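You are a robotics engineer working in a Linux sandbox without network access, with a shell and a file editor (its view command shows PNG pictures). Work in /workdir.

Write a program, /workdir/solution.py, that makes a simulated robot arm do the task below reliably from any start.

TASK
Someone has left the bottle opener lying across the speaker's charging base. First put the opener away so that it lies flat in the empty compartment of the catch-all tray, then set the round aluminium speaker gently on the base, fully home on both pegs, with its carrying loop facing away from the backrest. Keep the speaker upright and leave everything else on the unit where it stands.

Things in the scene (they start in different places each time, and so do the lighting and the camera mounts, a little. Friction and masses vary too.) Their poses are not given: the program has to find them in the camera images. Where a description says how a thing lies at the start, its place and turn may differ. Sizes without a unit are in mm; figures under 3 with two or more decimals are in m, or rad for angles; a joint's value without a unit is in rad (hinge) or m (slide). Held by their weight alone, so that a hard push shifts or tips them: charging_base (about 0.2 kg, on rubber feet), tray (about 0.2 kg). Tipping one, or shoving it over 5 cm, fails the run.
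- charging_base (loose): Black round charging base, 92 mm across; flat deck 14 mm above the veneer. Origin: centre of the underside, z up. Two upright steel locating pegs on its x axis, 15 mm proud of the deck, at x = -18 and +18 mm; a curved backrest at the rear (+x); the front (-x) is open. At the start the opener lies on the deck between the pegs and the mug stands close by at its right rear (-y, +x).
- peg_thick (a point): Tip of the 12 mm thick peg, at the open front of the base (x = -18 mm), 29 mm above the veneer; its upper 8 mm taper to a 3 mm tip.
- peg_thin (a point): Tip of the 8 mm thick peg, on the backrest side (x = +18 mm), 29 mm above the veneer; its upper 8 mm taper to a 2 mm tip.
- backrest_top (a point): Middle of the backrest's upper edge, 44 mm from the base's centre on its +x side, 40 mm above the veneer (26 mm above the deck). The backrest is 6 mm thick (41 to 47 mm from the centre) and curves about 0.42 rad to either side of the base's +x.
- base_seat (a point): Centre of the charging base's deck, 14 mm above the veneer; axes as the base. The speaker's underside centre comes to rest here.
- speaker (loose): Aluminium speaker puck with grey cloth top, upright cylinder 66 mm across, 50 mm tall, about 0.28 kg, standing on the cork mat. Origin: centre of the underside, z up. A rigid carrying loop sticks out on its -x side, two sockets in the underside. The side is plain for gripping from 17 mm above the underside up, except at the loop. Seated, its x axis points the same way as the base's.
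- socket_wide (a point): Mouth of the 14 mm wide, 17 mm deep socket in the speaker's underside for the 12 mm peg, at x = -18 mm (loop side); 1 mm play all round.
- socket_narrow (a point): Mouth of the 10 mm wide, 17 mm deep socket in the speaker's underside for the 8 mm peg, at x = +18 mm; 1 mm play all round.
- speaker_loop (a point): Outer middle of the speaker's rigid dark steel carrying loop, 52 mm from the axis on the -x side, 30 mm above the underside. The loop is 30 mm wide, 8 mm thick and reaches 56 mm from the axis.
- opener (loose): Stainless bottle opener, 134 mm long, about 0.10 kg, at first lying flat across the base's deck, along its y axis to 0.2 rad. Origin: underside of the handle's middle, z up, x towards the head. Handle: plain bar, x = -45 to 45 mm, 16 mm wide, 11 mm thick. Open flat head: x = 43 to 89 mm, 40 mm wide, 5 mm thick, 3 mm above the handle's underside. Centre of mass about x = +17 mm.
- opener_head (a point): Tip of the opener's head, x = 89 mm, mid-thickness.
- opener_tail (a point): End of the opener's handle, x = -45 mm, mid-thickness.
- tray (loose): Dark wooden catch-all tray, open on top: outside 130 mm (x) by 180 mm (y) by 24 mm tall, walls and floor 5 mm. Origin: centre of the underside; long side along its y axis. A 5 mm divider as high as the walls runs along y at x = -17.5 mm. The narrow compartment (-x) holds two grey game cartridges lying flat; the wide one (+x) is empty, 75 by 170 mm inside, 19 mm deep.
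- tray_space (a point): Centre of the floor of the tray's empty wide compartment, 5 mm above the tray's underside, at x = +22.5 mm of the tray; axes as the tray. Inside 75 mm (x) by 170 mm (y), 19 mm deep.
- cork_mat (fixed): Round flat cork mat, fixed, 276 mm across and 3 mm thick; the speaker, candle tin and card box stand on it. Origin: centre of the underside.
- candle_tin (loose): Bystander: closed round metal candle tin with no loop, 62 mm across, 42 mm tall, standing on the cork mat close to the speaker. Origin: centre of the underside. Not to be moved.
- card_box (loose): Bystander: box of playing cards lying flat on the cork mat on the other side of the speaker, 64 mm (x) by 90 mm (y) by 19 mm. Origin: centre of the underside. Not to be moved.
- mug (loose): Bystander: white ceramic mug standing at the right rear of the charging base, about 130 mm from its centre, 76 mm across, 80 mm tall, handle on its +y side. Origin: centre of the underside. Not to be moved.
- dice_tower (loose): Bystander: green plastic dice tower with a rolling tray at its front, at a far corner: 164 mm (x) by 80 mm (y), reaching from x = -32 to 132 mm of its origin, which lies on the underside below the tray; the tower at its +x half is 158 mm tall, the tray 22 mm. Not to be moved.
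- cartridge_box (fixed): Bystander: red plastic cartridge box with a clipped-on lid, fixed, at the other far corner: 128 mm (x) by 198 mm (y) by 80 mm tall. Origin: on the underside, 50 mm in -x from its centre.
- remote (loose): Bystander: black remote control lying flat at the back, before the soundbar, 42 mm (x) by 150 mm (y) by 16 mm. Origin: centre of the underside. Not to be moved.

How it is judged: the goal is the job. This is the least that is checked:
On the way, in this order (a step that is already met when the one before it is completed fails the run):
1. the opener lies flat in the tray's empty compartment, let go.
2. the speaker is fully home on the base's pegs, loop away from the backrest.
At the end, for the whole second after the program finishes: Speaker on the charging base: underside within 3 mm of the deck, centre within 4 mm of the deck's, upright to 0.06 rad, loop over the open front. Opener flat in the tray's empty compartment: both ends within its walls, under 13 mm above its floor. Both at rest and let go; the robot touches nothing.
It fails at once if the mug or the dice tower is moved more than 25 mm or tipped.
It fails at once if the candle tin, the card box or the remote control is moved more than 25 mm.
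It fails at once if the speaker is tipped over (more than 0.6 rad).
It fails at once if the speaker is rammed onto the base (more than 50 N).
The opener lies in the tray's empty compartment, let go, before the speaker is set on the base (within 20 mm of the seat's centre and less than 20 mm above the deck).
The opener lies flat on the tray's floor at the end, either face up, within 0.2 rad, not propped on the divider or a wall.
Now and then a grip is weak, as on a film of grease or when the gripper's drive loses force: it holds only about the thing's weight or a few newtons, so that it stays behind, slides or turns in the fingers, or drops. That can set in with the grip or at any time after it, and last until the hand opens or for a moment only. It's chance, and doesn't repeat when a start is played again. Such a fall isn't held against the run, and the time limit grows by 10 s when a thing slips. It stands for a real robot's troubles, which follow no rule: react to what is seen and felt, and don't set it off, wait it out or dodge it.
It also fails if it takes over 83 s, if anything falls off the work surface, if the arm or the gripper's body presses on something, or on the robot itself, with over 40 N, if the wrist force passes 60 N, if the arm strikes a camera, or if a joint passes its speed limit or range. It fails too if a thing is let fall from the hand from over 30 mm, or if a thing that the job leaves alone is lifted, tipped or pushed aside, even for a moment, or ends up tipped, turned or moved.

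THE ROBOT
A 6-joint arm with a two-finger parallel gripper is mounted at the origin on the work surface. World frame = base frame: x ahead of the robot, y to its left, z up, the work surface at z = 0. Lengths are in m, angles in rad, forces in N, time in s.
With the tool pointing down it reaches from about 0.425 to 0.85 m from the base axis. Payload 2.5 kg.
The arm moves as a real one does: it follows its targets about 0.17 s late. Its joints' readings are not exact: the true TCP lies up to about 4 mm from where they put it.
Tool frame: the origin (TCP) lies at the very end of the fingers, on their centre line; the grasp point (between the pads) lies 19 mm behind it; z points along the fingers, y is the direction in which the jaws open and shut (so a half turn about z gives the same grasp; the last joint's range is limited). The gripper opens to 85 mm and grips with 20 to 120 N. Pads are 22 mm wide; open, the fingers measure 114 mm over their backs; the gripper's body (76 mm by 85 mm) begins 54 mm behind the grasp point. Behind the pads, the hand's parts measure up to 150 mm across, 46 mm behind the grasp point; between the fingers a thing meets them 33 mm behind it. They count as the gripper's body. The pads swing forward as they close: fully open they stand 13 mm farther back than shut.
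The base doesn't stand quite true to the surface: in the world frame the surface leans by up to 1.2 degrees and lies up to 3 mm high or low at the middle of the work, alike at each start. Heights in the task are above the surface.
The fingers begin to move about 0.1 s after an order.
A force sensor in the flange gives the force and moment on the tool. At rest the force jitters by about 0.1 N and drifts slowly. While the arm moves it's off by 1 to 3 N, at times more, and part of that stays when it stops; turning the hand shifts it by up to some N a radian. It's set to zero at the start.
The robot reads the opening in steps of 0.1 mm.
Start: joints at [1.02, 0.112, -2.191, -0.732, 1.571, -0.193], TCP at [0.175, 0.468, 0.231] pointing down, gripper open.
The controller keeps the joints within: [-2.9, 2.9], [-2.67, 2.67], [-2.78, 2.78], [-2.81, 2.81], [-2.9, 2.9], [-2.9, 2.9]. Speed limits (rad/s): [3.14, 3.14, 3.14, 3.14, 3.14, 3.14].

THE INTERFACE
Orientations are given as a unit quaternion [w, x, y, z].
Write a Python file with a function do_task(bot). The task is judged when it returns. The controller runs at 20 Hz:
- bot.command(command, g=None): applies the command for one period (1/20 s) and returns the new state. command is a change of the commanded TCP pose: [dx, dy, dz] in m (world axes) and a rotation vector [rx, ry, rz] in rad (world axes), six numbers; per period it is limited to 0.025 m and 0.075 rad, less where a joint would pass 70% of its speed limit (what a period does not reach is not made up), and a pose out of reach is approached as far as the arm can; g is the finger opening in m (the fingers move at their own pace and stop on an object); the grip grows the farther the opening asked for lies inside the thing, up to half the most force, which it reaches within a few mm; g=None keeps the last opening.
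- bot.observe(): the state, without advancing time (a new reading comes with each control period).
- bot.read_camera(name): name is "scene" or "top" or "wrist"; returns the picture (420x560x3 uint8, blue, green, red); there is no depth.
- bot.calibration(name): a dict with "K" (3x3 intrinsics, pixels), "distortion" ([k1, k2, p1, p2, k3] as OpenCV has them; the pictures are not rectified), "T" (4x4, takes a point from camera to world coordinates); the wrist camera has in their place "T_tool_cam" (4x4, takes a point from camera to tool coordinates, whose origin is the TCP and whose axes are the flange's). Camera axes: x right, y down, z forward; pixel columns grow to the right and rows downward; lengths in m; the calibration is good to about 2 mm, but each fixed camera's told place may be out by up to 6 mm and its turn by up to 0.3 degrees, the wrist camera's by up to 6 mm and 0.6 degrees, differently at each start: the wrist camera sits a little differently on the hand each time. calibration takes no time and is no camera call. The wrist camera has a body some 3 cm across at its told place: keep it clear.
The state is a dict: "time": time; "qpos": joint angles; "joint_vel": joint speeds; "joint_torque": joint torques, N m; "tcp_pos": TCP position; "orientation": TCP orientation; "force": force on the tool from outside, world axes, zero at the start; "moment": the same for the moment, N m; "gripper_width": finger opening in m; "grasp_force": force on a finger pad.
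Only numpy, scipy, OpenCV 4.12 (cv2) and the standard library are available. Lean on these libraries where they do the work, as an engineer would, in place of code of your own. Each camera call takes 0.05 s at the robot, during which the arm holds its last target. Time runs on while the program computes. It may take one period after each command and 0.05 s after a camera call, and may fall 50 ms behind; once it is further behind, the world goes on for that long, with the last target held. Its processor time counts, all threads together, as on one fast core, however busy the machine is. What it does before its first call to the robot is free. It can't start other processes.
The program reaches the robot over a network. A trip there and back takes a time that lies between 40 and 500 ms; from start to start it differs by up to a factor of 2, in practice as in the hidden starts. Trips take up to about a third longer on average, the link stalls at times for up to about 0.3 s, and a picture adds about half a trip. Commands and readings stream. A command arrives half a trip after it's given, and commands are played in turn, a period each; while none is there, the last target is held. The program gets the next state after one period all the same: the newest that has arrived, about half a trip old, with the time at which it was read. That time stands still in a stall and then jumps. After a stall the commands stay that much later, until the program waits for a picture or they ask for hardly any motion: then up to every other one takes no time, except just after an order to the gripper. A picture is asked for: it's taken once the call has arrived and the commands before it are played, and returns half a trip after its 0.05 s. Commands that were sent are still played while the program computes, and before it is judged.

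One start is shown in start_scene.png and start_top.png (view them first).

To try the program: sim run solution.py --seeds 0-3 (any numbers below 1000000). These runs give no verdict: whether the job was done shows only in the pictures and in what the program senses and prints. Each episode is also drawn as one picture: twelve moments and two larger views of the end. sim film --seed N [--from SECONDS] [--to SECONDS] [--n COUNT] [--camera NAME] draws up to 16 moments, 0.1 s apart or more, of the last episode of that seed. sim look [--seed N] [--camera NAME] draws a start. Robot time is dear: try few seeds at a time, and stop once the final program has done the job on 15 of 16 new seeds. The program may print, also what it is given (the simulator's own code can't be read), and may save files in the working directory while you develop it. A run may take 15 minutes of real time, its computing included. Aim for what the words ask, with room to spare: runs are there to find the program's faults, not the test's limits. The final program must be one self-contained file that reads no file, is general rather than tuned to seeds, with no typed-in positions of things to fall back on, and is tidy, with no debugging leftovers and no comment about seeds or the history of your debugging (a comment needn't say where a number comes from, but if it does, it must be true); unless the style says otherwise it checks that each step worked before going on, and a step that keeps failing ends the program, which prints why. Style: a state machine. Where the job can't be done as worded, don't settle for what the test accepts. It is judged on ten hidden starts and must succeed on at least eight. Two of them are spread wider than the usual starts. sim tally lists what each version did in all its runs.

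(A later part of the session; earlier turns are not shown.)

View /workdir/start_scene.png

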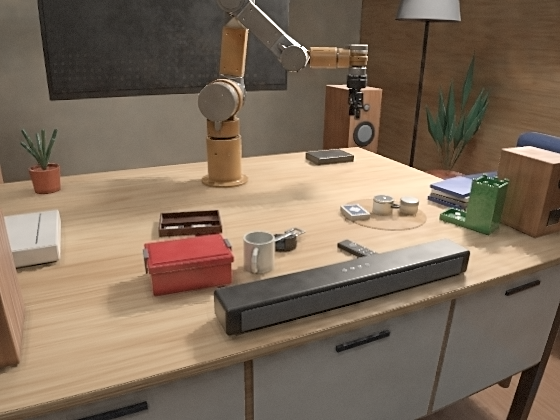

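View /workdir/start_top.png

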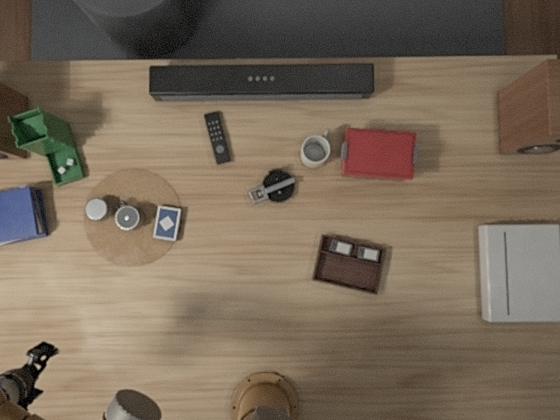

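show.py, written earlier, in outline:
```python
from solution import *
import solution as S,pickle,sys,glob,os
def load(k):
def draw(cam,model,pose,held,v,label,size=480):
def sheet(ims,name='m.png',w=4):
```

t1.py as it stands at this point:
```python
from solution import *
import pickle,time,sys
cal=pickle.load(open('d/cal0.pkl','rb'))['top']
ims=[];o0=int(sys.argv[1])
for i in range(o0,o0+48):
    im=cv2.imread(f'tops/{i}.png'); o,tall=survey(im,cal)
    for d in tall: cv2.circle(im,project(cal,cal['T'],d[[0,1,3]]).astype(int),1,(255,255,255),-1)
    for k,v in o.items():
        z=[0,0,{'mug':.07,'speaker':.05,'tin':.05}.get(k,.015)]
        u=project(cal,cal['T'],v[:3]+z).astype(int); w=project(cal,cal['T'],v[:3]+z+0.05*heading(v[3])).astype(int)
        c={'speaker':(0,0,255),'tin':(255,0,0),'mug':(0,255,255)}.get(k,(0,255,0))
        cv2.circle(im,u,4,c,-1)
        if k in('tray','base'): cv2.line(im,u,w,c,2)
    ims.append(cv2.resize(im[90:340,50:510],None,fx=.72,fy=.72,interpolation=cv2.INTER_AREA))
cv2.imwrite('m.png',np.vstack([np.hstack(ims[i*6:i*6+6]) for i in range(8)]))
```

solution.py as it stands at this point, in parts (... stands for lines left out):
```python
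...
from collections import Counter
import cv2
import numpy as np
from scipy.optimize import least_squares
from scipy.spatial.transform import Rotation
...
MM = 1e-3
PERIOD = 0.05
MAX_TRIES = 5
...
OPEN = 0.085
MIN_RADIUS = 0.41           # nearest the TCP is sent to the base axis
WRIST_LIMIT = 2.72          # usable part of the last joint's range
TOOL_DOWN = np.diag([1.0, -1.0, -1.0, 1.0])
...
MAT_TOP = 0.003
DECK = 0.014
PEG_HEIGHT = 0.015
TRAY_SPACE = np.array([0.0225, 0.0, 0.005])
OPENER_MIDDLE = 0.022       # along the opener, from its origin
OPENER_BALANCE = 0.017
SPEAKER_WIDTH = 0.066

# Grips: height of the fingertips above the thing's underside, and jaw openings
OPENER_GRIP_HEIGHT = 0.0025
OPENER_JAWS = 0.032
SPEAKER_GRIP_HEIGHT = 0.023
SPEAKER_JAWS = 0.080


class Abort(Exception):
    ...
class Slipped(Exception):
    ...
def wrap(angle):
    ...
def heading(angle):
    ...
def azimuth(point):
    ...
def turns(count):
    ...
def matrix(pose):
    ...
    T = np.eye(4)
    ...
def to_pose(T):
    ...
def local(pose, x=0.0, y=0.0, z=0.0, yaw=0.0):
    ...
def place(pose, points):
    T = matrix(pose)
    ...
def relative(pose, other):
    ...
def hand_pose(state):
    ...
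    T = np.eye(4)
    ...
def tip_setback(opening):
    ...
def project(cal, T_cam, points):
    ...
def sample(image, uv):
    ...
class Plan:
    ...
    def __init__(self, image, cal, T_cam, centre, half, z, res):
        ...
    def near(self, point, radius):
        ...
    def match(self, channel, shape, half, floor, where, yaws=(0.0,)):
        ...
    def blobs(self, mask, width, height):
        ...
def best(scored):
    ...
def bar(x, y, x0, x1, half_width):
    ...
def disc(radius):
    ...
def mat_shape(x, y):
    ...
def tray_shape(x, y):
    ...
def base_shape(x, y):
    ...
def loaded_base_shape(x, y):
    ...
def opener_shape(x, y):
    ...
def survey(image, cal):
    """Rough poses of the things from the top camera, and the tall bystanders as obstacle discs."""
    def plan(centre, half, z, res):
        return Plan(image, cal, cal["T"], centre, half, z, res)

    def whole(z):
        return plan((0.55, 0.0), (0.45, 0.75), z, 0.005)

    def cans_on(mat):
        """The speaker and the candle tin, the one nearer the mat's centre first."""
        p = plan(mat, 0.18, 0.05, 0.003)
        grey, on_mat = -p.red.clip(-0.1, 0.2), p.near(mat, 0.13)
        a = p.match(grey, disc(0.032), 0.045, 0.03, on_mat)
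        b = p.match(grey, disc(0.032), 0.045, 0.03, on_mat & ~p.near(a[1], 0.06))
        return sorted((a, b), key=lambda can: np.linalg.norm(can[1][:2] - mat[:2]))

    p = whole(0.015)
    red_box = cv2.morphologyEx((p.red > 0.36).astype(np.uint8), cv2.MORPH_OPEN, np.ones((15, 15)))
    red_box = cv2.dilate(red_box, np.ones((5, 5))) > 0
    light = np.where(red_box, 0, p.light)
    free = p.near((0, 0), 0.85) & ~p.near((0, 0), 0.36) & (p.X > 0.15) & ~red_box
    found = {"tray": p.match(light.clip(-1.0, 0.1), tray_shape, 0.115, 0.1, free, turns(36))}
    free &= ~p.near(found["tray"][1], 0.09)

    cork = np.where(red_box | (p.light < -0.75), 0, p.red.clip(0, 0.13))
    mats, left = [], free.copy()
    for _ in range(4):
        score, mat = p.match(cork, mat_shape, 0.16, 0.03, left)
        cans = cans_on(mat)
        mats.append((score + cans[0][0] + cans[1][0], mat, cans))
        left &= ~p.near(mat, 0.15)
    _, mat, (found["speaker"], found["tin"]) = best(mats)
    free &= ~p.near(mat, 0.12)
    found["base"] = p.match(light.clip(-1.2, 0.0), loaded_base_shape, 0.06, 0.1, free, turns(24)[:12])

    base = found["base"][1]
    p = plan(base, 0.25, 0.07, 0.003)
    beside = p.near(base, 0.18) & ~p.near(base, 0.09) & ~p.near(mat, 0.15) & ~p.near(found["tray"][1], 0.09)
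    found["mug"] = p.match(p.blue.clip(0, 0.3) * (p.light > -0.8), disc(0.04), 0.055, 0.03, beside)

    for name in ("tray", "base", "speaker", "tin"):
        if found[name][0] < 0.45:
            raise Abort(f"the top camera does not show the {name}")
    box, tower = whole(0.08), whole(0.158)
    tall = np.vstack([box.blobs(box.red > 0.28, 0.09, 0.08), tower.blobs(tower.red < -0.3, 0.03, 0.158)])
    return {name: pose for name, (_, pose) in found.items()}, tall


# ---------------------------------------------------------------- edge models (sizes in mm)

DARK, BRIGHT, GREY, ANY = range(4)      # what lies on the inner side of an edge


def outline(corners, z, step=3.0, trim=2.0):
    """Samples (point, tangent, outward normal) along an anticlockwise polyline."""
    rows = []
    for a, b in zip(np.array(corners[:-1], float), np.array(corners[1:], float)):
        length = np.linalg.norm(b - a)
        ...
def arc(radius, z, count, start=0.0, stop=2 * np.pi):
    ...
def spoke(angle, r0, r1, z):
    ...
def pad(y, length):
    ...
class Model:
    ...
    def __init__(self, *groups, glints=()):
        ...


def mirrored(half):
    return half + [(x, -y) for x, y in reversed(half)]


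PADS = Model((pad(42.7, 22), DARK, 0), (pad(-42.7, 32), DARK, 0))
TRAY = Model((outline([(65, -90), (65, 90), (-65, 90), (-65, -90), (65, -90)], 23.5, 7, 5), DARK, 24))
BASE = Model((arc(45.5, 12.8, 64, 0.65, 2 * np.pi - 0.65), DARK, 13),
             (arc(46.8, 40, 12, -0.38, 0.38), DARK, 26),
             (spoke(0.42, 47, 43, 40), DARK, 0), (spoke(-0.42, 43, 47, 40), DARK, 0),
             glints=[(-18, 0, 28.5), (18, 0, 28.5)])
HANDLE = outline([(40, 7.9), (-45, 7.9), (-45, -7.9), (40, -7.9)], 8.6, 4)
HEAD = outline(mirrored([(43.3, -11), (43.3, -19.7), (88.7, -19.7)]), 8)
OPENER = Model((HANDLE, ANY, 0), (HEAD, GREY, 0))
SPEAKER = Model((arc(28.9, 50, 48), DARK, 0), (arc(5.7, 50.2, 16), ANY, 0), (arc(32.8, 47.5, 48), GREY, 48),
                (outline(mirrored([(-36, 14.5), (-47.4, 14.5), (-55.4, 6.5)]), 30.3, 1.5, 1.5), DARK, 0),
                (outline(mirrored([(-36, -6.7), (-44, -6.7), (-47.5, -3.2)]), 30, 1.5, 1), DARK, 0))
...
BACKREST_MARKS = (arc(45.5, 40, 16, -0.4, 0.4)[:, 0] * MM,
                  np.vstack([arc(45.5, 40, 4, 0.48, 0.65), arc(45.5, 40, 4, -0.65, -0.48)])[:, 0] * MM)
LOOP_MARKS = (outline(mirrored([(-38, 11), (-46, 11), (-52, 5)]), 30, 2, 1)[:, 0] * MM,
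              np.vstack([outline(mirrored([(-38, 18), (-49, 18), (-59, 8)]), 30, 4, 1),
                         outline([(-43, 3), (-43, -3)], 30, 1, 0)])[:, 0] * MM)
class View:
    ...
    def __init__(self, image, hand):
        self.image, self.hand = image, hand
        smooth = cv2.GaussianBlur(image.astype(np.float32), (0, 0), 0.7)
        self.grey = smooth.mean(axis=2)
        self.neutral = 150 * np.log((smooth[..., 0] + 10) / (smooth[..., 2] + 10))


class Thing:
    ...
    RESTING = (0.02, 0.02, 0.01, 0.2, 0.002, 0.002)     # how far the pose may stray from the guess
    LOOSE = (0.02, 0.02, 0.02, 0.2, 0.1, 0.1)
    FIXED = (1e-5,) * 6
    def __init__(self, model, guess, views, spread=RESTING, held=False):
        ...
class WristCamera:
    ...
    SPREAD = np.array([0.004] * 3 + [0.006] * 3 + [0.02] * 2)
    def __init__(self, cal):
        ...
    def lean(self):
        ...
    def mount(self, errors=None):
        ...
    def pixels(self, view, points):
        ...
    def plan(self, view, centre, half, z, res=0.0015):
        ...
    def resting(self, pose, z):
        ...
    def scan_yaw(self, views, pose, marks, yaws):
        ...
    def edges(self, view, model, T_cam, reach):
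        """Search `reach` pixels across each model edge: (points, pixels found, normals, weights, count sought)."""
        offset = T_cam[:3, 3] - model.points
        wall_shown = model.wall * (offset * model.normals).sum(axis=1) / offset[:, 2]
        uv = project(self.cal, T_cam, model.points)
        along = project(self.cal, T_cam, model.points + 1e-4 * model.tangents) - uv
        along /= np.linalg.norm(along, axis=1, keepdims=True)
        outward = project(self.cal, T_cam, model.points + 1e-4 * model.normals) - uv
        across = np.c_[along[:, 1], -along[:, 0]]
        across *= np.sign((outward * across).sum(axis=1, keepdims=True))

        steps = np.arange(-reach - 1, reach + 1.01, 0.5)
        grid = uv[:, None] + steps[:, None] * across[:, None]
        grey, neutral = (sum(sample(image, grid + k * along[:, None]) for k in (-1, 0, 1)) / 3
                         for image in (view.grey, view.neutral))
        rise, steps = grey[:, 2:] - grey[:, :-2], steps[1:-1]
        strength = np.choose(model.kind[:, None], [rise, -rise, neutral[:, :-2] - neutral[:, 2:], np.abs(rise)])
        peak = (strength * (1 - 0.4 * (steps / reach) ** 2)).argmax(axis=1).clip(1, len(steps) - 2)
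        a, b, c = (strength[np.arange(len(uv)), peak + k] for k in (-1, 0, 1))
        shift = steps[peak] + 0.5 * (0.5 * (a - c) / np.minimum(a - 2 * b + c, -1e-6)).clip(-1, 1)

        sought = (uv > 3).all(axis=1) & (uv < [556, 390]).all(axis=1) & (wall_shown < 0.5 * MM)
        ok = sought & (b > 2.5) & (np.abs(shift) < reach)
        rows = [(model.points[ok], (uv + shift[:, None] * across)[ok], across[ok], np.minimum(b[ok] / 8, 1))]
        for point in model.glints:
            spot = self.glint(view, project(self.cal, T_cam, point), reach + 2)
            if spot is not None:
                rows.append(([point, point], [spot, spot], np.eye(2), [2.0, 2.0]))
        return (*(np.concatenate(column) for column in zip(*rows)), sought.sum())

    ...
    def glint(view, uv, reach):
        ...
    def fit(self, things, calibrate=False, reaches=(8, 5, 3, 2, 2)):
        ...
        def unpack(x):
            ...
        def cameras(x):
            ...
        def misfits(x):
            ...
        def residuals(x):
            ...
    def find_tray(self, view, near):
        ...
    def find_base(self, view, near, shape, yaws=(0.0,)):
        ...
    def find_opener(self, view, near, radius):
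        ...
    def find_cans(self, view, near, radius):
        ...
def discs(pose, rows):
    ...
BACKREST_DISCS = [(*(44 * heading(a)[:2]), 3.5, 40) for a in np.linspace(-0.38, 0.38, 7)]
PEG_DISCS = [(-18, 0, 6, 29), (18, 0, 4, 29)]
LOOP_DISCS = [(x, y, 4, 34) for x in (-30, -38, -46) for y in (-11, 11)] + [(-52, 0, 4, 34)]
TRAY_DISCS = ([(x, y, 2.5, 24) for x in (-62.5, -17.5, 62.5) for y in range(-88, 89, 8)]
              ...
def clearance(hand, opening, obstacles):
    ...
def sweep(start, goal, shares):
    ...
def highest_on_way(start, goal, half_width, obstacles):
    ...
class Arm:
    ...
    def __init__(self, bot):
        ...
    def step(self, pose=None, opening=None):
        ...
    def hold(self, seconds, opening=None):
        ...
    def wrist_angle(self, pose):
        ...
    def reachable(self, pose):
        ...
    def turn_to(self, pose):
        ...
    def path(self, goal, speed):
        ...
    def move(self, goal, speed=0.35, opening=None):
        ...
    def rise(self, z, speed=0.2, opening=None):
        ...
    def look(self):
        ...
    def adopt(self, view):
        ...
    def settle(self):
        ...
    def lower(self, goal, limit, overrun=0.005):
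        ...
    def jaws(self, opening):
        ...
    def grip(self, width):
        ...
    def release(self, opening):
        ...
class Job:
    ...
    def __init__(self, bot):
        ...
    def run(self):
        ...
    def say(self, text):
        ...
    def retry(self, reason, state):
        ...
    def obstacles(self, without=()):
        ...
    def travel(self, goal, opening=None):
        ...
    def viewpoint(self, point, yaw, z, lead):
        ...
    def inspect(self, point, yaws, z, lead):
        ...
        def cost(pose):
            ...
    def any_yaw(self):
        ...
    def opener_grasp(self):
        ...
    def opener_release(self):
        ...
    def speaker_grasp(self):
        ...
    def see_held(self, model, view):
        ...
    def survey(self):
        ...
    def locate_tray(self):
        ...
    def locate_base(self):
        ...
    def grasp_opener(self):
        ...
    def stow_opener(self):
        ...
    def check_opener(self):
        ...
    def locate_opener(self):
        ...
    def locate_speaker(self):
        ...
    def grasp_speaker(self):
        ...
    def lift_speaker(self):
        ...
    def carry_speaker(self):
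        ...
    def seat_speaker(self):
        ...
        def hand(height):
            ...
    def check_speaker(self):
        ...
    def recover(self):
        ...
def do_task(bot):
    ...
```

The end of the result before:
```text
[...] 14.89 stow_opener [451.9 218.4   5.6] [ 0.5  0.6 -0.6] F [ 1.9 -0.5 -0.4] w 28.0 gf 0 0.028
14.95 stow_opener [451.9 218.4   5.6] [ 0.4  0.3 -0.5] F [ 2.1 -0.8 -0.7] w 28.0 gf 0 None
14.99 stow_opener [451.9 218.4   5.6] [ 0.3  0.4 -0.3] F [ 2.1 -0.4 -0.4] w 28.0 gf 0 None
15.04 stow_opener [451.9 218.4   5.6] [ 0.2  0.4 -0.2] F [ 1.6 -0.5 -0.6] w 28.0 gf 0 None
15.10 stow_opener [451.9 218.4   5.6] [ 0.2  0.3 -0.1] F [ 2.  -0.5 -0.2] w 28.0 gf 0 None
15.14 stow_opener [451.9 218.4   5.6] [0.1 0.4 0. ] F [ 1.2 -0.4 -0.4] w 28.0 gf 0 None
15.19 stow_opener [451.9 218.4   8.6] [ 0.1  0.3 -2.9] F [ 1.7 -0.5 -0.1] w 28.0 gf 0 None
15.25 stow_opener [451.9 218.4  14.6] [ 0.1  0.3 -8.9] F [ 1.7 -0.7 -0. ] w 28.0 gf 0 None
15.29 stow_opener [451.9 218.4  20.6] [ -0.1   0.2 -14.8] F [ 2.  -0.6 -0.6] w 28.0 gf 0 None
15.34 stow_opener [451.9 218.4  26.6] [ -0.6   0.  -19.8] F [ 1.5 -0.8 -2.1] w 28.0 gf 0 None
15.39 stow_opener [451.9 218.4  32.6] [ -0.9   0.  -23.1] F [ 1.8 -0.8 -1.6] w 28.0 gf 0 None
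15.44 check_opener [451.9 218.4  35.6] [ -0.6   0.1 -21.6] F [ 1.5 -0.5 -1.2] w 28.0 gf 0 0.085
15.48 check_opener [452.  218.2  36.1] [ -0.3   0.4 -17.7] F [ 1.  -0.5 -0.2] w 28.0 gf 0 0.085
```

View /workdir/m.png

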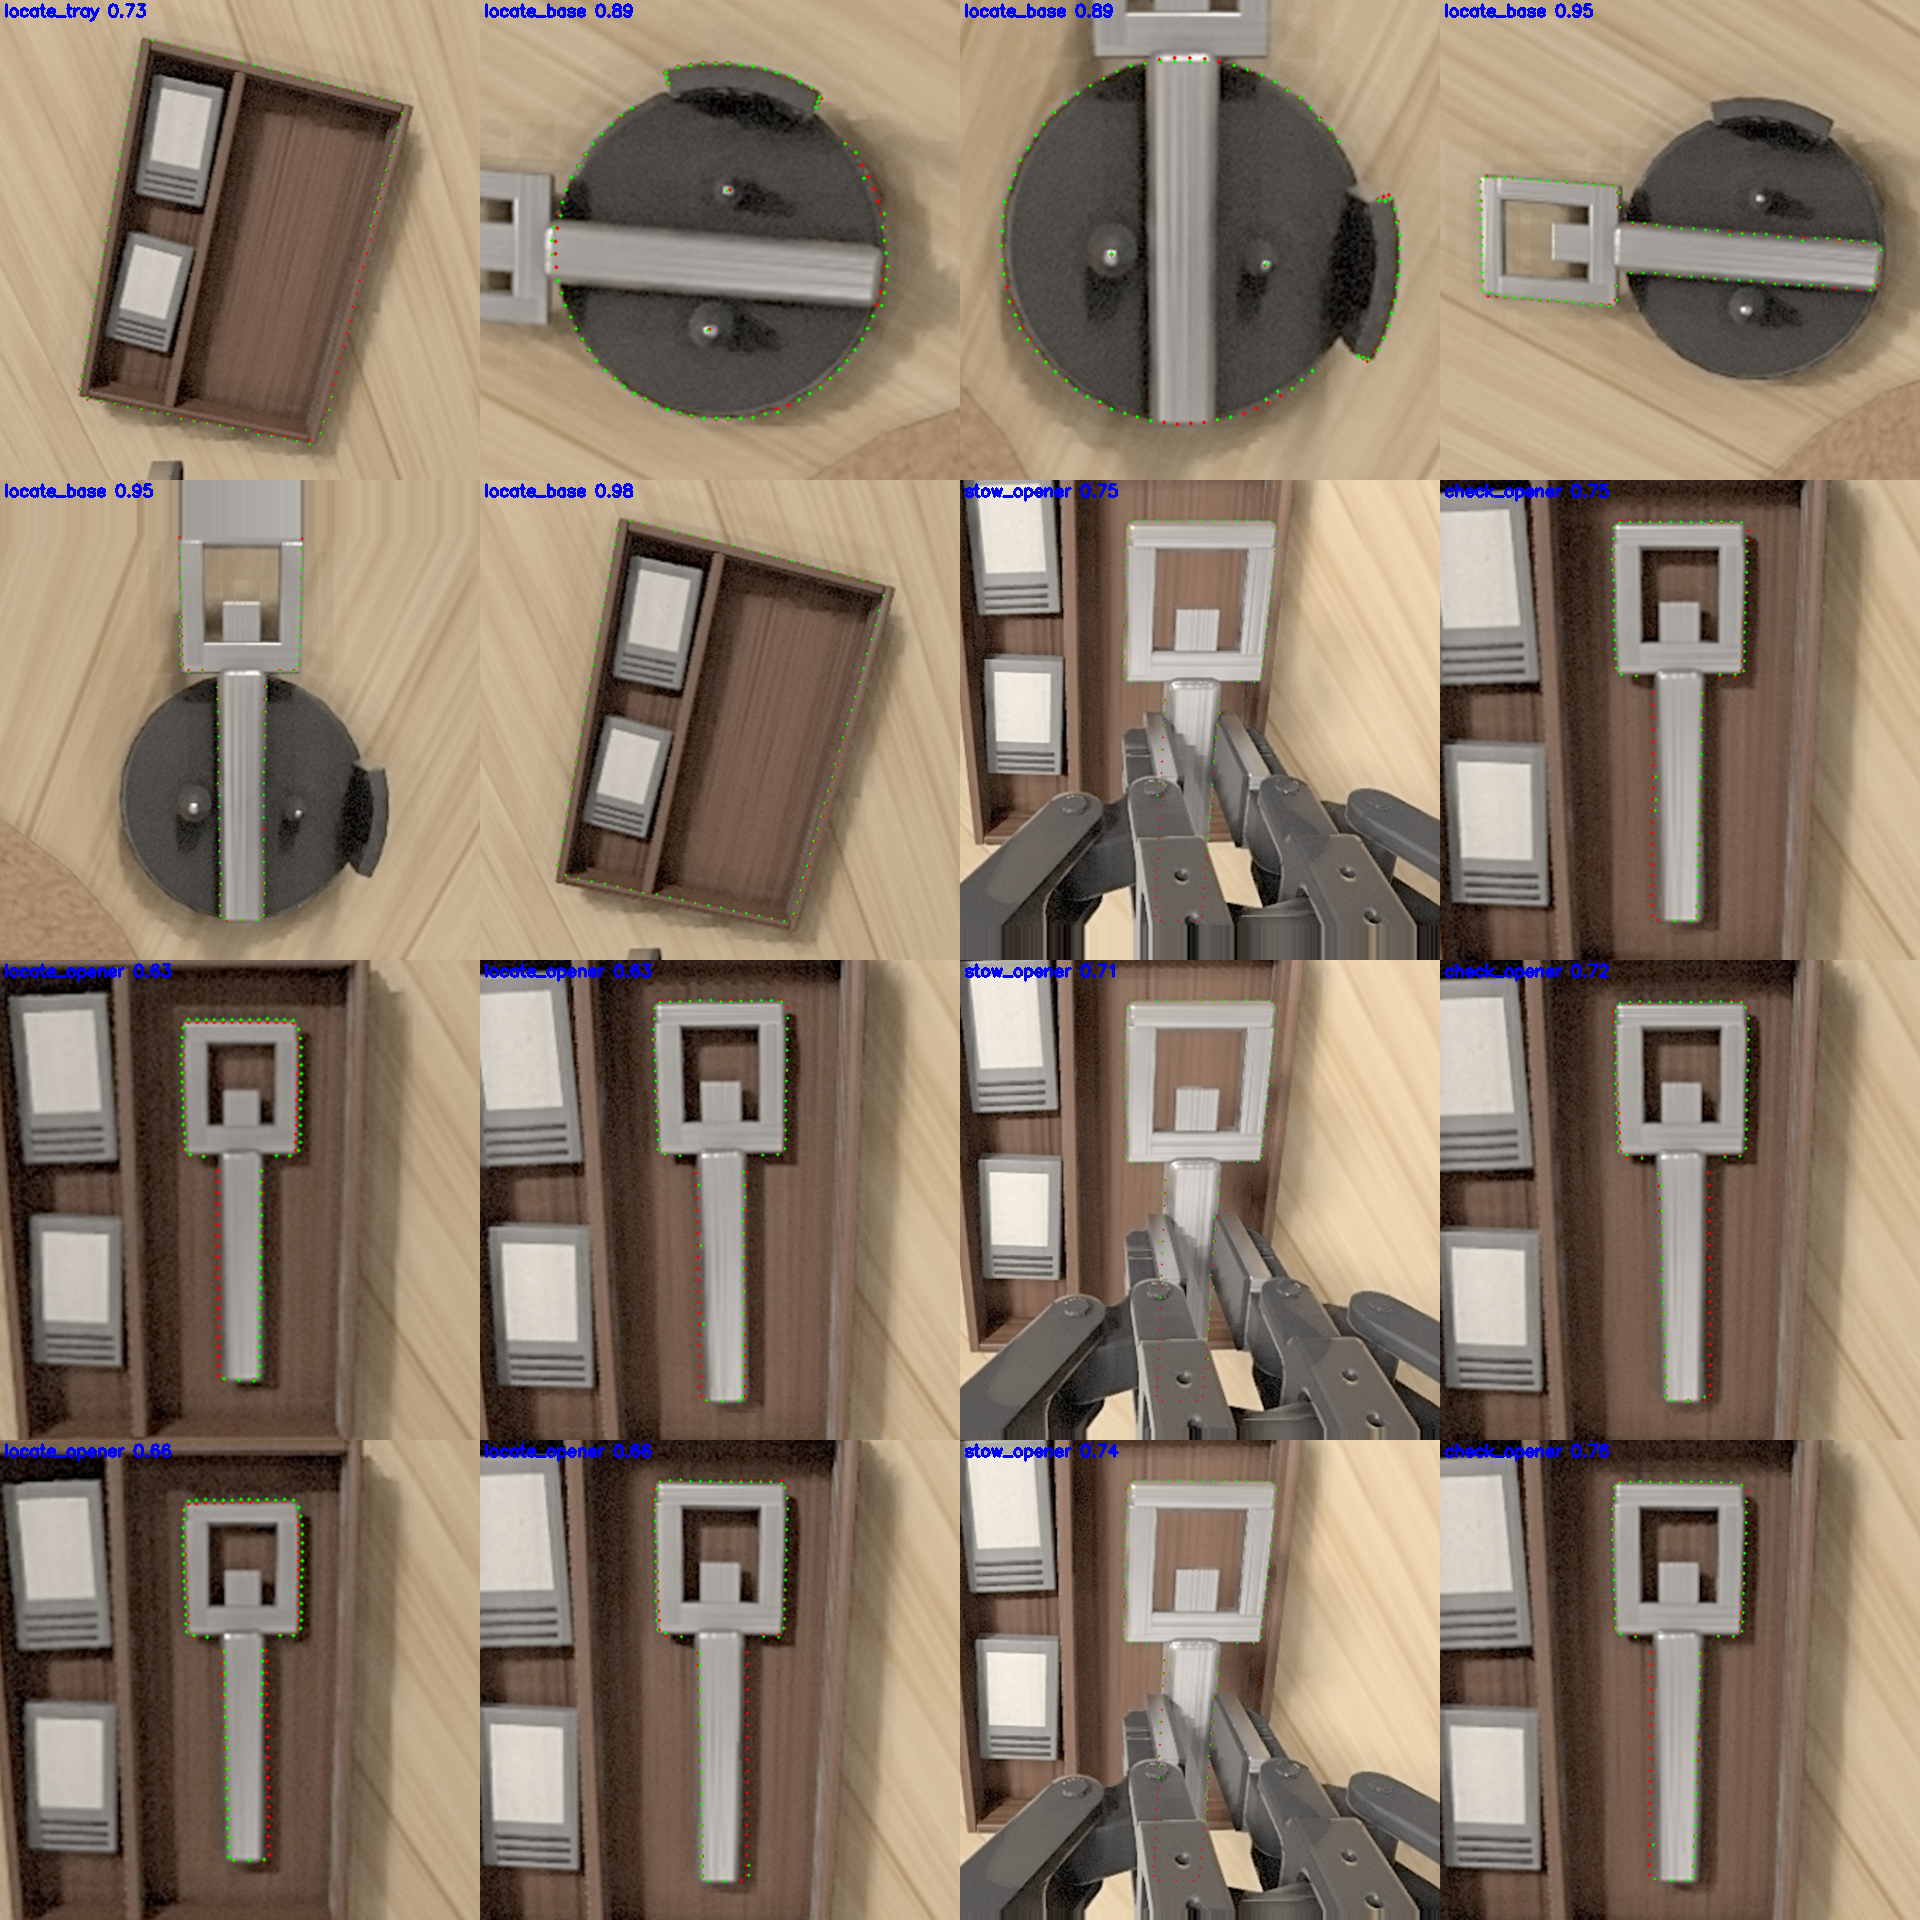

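```bash
cd /workdir; python3 - <<'E'
s=open('solution.py').read()
s=s.replace('''DARK, BRIGHT, GREY, ANY = range(4)      # what lies on the inner side of an edge
''','''# What lies on the inner side of an edge. Colour ignores shadows but is blurred in the pictures,
# so a close search goes by brightness instead.
DARK, ANY, GREY, BROWN = range(4)
BY_BRIGHTNESS = np.array([DARK, ANY, ANY, DARK])
''')
s=s.replace("23.5, 7, 5), DARK, 24)","23.5, 7, 5), BROWN, 24)")
s=s.replace("""(smooth[..., 2] + 10))
""","""(smooth[..., 2] + 10))
        self.red = 400 * np.log((smooth[..., 2] + 10) / (smooth[..., 1] + 10))
""")
s=s.replace("""        grey, neutral = (sum(sample(image, grid + k * along[:, None]) for k in (-1, 0, 1)) / 3
                         for image in (view.grey, view.neutral))
        rise, steps = grey[:, 2:] - grey[:, :-2], steps[1:-1]
        strength = np.choose(model.kind[:, None], [rise, -rise, neutral[:, :-2] - neutral[:, 2:], np.abs(rise)])
""","""        profiles = (sum(sample(image, grid + k * along[:, None]) for k in (-1, 0, 1)) / 3
                    for image in (view.grey, view.neutral, view.red))
        grey, neutral, red = (profile[:, 2:] - profile[:, :-2] for profile in profiles)
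        steps = steps[1:-1]
        kind = model.kind if reach > 3 else BY_BRIGHTNESS[model.kind]
        strength = np.choose(kind[:, None], [grey, np.abs(grey), -neutral, -red])
""")
s=s.replace("""        second = self.inspect(base, opener[3] + turns(2) * [1, 0] + [0, 0], 0.11, 0.04) \\
            if self.arm.reachable(opener) else self.inspect(base, [opener[3] + np.pi], 0.11, 0.02)
""","""        yaw, lead = (opener[3], 0.045) if self.arm.reachable(opener) else (opener[3] + np.pi, 0.02)
        second = self.inspect(base, [yaw], 0.12, lead)
""")
s=s.replace("OPENER_GRIP_HEIGHT = 0.0025","OPENER_GRIP_HEIGHT = 0.003")
s=s.replace("""box.blobs(box.red > 0.28, 0.09, 0.08)""","""box.blobs(red_lid, 0.09, 0.08)""")
s=s.replace("""    tall = np.vstack""","""    red_lid = (box.red > 0.16) & ~box.near(mat, 0.14) & ~box.near(found["tray"][1], 0.07)
    tall = np.vstack""")
s=s.replace("tower.red < -0.3, 0.03","tower.red < -0.24, 0.025")
open('solution.py','w').write(s)
E
cat > refit.py <<'E'
from show import *
for k in sys.argv[1:]:
    R=load(k); cam=WristCamera(R['cal']['wrist']); ims=[]
    groups=[]
    for f in R['fits']:
        if groups and groups[-1][0][8] is f[8]: groups[-1].append(f)
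        else: groups.append([f])
    for g in groups:
        cal=not np.allclose(g[0][8],g[0][9])
        if cal or g is groups[0]: cam.errors=g[0][8].copy()
        T=[Thing(getattr(S,f[1]),f[2],[View(*v) for v in f[7]],f[3],f[5]) for f in g]
        cam.fit(T,calibrate=cal,reaches=(20,10,4,2) if len(g)==1 and cal else (10,6,3,2,2))
        for t,f in zip(T,g):
            print(f[0],f[1],t.pose*1e3,'was',f[4]*1e3,'%.2f'%t.support)
            if f[1]!='PADS': ims+=[draw(cam,t.model,t.pose,t.held,v,f[0]) for v in t.views]
        if cal: print('errors',cam.errors*1e3)
sheet(ims[:16])
E
python3 refit.py -1 | head -16;python3 t1.py 0; cp m.png m1.png; sim run dev.py --seeds 0
```

```text
locate_tray TRAY [ 437.8  225.2   -6.2 5695.4  -81.1  -71.4] was [ 432.7  227.6   -4.6 5704.8  -67.6   99.9] 0.71
locate_base PADS [-0. -0.  0.  0.  0. -0.] was [-0. -0.  0.  0.  0. -0.] 0.90
errors [ 2.3  2.5 -1.1 -4.7 -0.6 -4.6  0.   0. ]
locate_base PADS [ 0. -0.  0. -0. -0. -0.] was [ 0. -0.  0. -0. -0. -0.] 0.90
locate_base BASE [544.8 -72.8  -1.9 364.5 -30.7  23.1] was [544.7 -72.8  -1.9 365.8 -28.9  25.6] 0.90
locate_base OPENER [ 542.7  -70.4   10.6 2012.8  -30.1   22.8] was [ 542.7  -70.5   11.4 2011.9  -28.1   25.6] 0.92
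locate_base TRAY [ 435.5  226.   -10.  5691.9  -30.    22.8] was [ 434.   232.2  -11.9 5691.4  -28.5   25.7] 0.86
errors [  2.    3.1  -1.1  -9.6  -4.8  -4.3 -30.2  22.8]
stow_opener OPENER [-20.5   0.7   0.4 -11.4  23.8  20.8] was [-20.    0.8   1.6  -3.  -14.9   2.3] 0.72
check_opener OPENER [439.9 202.2   2.8 962.7 -11.5 -28.8] was [440.2 203.5   7.  957.4  50.9 -34.8] 0.73
locate_opener OPENER [439.9 201.9   1.6 971.4  -0.2   3.7] was [440.2 203.    6.5 966.   63.6 -39.9] 0.73
stow_opener OPENER [-15.    0.2  -4.9   4.  -11.1 -20. ] was [-14.9   0.5  -3.    1.  -18.7  -9.7] 0.67
check_opener OPENER [444.7 200.9   2.4 995.3  19.   24.9] was [445.7 201.6   6.7 999.   51.1 -35. ] 0.73
locate_opener OPENER [443.2 202.1   1.6 971.5   5.6   3.2] was [445.4 202.    6.3 997.7  67.1 -24.6] 0.68
stow_opener OPENER [-15.3   0.5  -4.9  -7.4 -16.  -15.3] was [-15.2   0.7  -3.5  -7.8 -22.2 -14.7] 0.60
check_opener OPENER [442.3 202.5   2.5 953.7 -18.7 -34.7] was [442.7 203.5   6.5 950.4  38.7 -49.7] 0.76
seed 0: ran (50.02 s, 1.27 s of it while the program computed)
  peaks (forces smoothed over 0.04 s; joint_speed as a share of its limit): {'wrist_N': 17.65, 'joint_speed': 0.58}
  printed:
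      0.0 s  survey
      0.0 s  locate_tray
             TRAY  [ 436.7  225.    -3.4 5701.5  -71.3   69.3] moved [ 1.7 -2.  -3.4  3.9] sup 0.81 cpu 0.02
      2.3 s  locate_base
             errors [ 2.3  2.5 -1.1 -4.7 -0.5 -4.4  0.   0. ]
             BASE  [544.8 -72.8  -2.1 365.  -29.   24.7] moved [  0.3   2.2  -2.1 -81. ] sup 0.88 cpu 0.26
             OPENER  [ 542.8  -70.6   10.2 2014.3  -28.4   24.3] moved [ 0.8  0.2 -3.8 -2.5] sup 0.87 cpu 0.26
             TRAY  [ 435.7  226.1  -10.2 5692.2  -28.4   24.4] moved [ 0.9 -2.9 -6.8 28.2] sup 0.85 cpu 0.26
             errors [  1.9   3.2  -1.1 -10.4  -5.3  -3.8 -28.5  24.4]
      6.4 s  grasp_opener
     10.4 s  stow_opener
             OPENER held [-20.    0.5   0.1  -2.4 -14.1  -0.7] moved [ 0.   0.5  3.1 -2.4] sup 0.61 cpu 0.04
     15.7 s  check_opener
             OPENER  [442.1 196.4   2.8 960.7 -12.8 -27.6] moved [ 0.1  0.9  7.2 -6.5] sup 0.76 cpu 0.02
     17.0 s    the opener does not lie flat in the compartment
     17.0 s  locate_opener
             OPENER  [443.  195.2   1.  991.1   7.4  24.8] moved [ 0.5 -0.  -2.7 -2.7] sup 0.67 cpu 0.03
     19.5 s  grasp_opener
     22.5 s    the fingers met something on the way down
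     22.5 s  locate_opener
             OPENER  [ 444.8  195.4    1.3 1001.4   20.4   30.5] moved [-0.3 -1.8 -2.4  7.6] sup 0.64 cpu 0.05
     25.3 s  grasp_opener
     28.4 s    the fingers met something on the way down
     28.4 s  locate_opener
             OPENER  [ 445.8  195.9    1.4 1003.9   20.7   25. ] moved [ 1.2  0.4 -2.3 10.1] sup 0.74 cpu 0.03
     31.2 s  grasp_opener
     34.7 s  stow_opener
             OPENER held [-14.6   0.3   0.2  -0.4 -32.6   2.4] moved [ 1.3  0.3  3.2 -1. ] sup 0.72 cpu 0.02
     39.0 s  check_opener
             OPENER  [437.  198.7   3.1 961.4   4.5  -6.7] moved [-1.1 -0.8  7.5 -8.2] sup 0.65 cpu 0.02
     40.3 s    the opener does not lie flat in the compartment
     40.3 s  locate_opener
             OPENER  [437.  198.1   1.2 972.4   2.2   8.1] moved [-1.  -1.4 -2.5  2.8] sup 0.59 cpu 0.03
     42.8 s  grasp_opener
     45.8 s    the fingers met something on the way down
     45.8 s  locate_opener
             OPENER  [438.1 198.3   0.6 982.2   6.9  34.1] moved [ 1.1  0.2 -3.1 12.6] sup 0.63 cpu 0.03
     48.6 s  giving up: 'grasp_opener' failed 5 times
    /workdir/d/r23465_333200.pkl delay 0.36
seed 0 drawn, picture: /workdir/pics/film_6_0.png
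1 run
```

```bash
cd /workdir; cat > t7.py <<'E'
from show import *
R=load('-1'); cam=WristCamera(R['cal']['wrist'])
f=[f for f in R['fits'] if f[1]=='TRAY'][1]; cam.errors=f[9]; v=View(*f[7][0])
a=draw(cam,TRAY,f[4],False,v,'',900)
c=lambda x:cv2.resize(cv2.cvtColor(x.clip(0,255).astype(np.uint8),cv2.COLOR_GRAY2BGR)[0:300,140:440],(900,900),interpolation=cv2.INTER_CUBIC)
cv2.imwrite('m.png',np.hstack([a,c(v.red)]))
E
python3 t7.py
```

View /workdir/m.png

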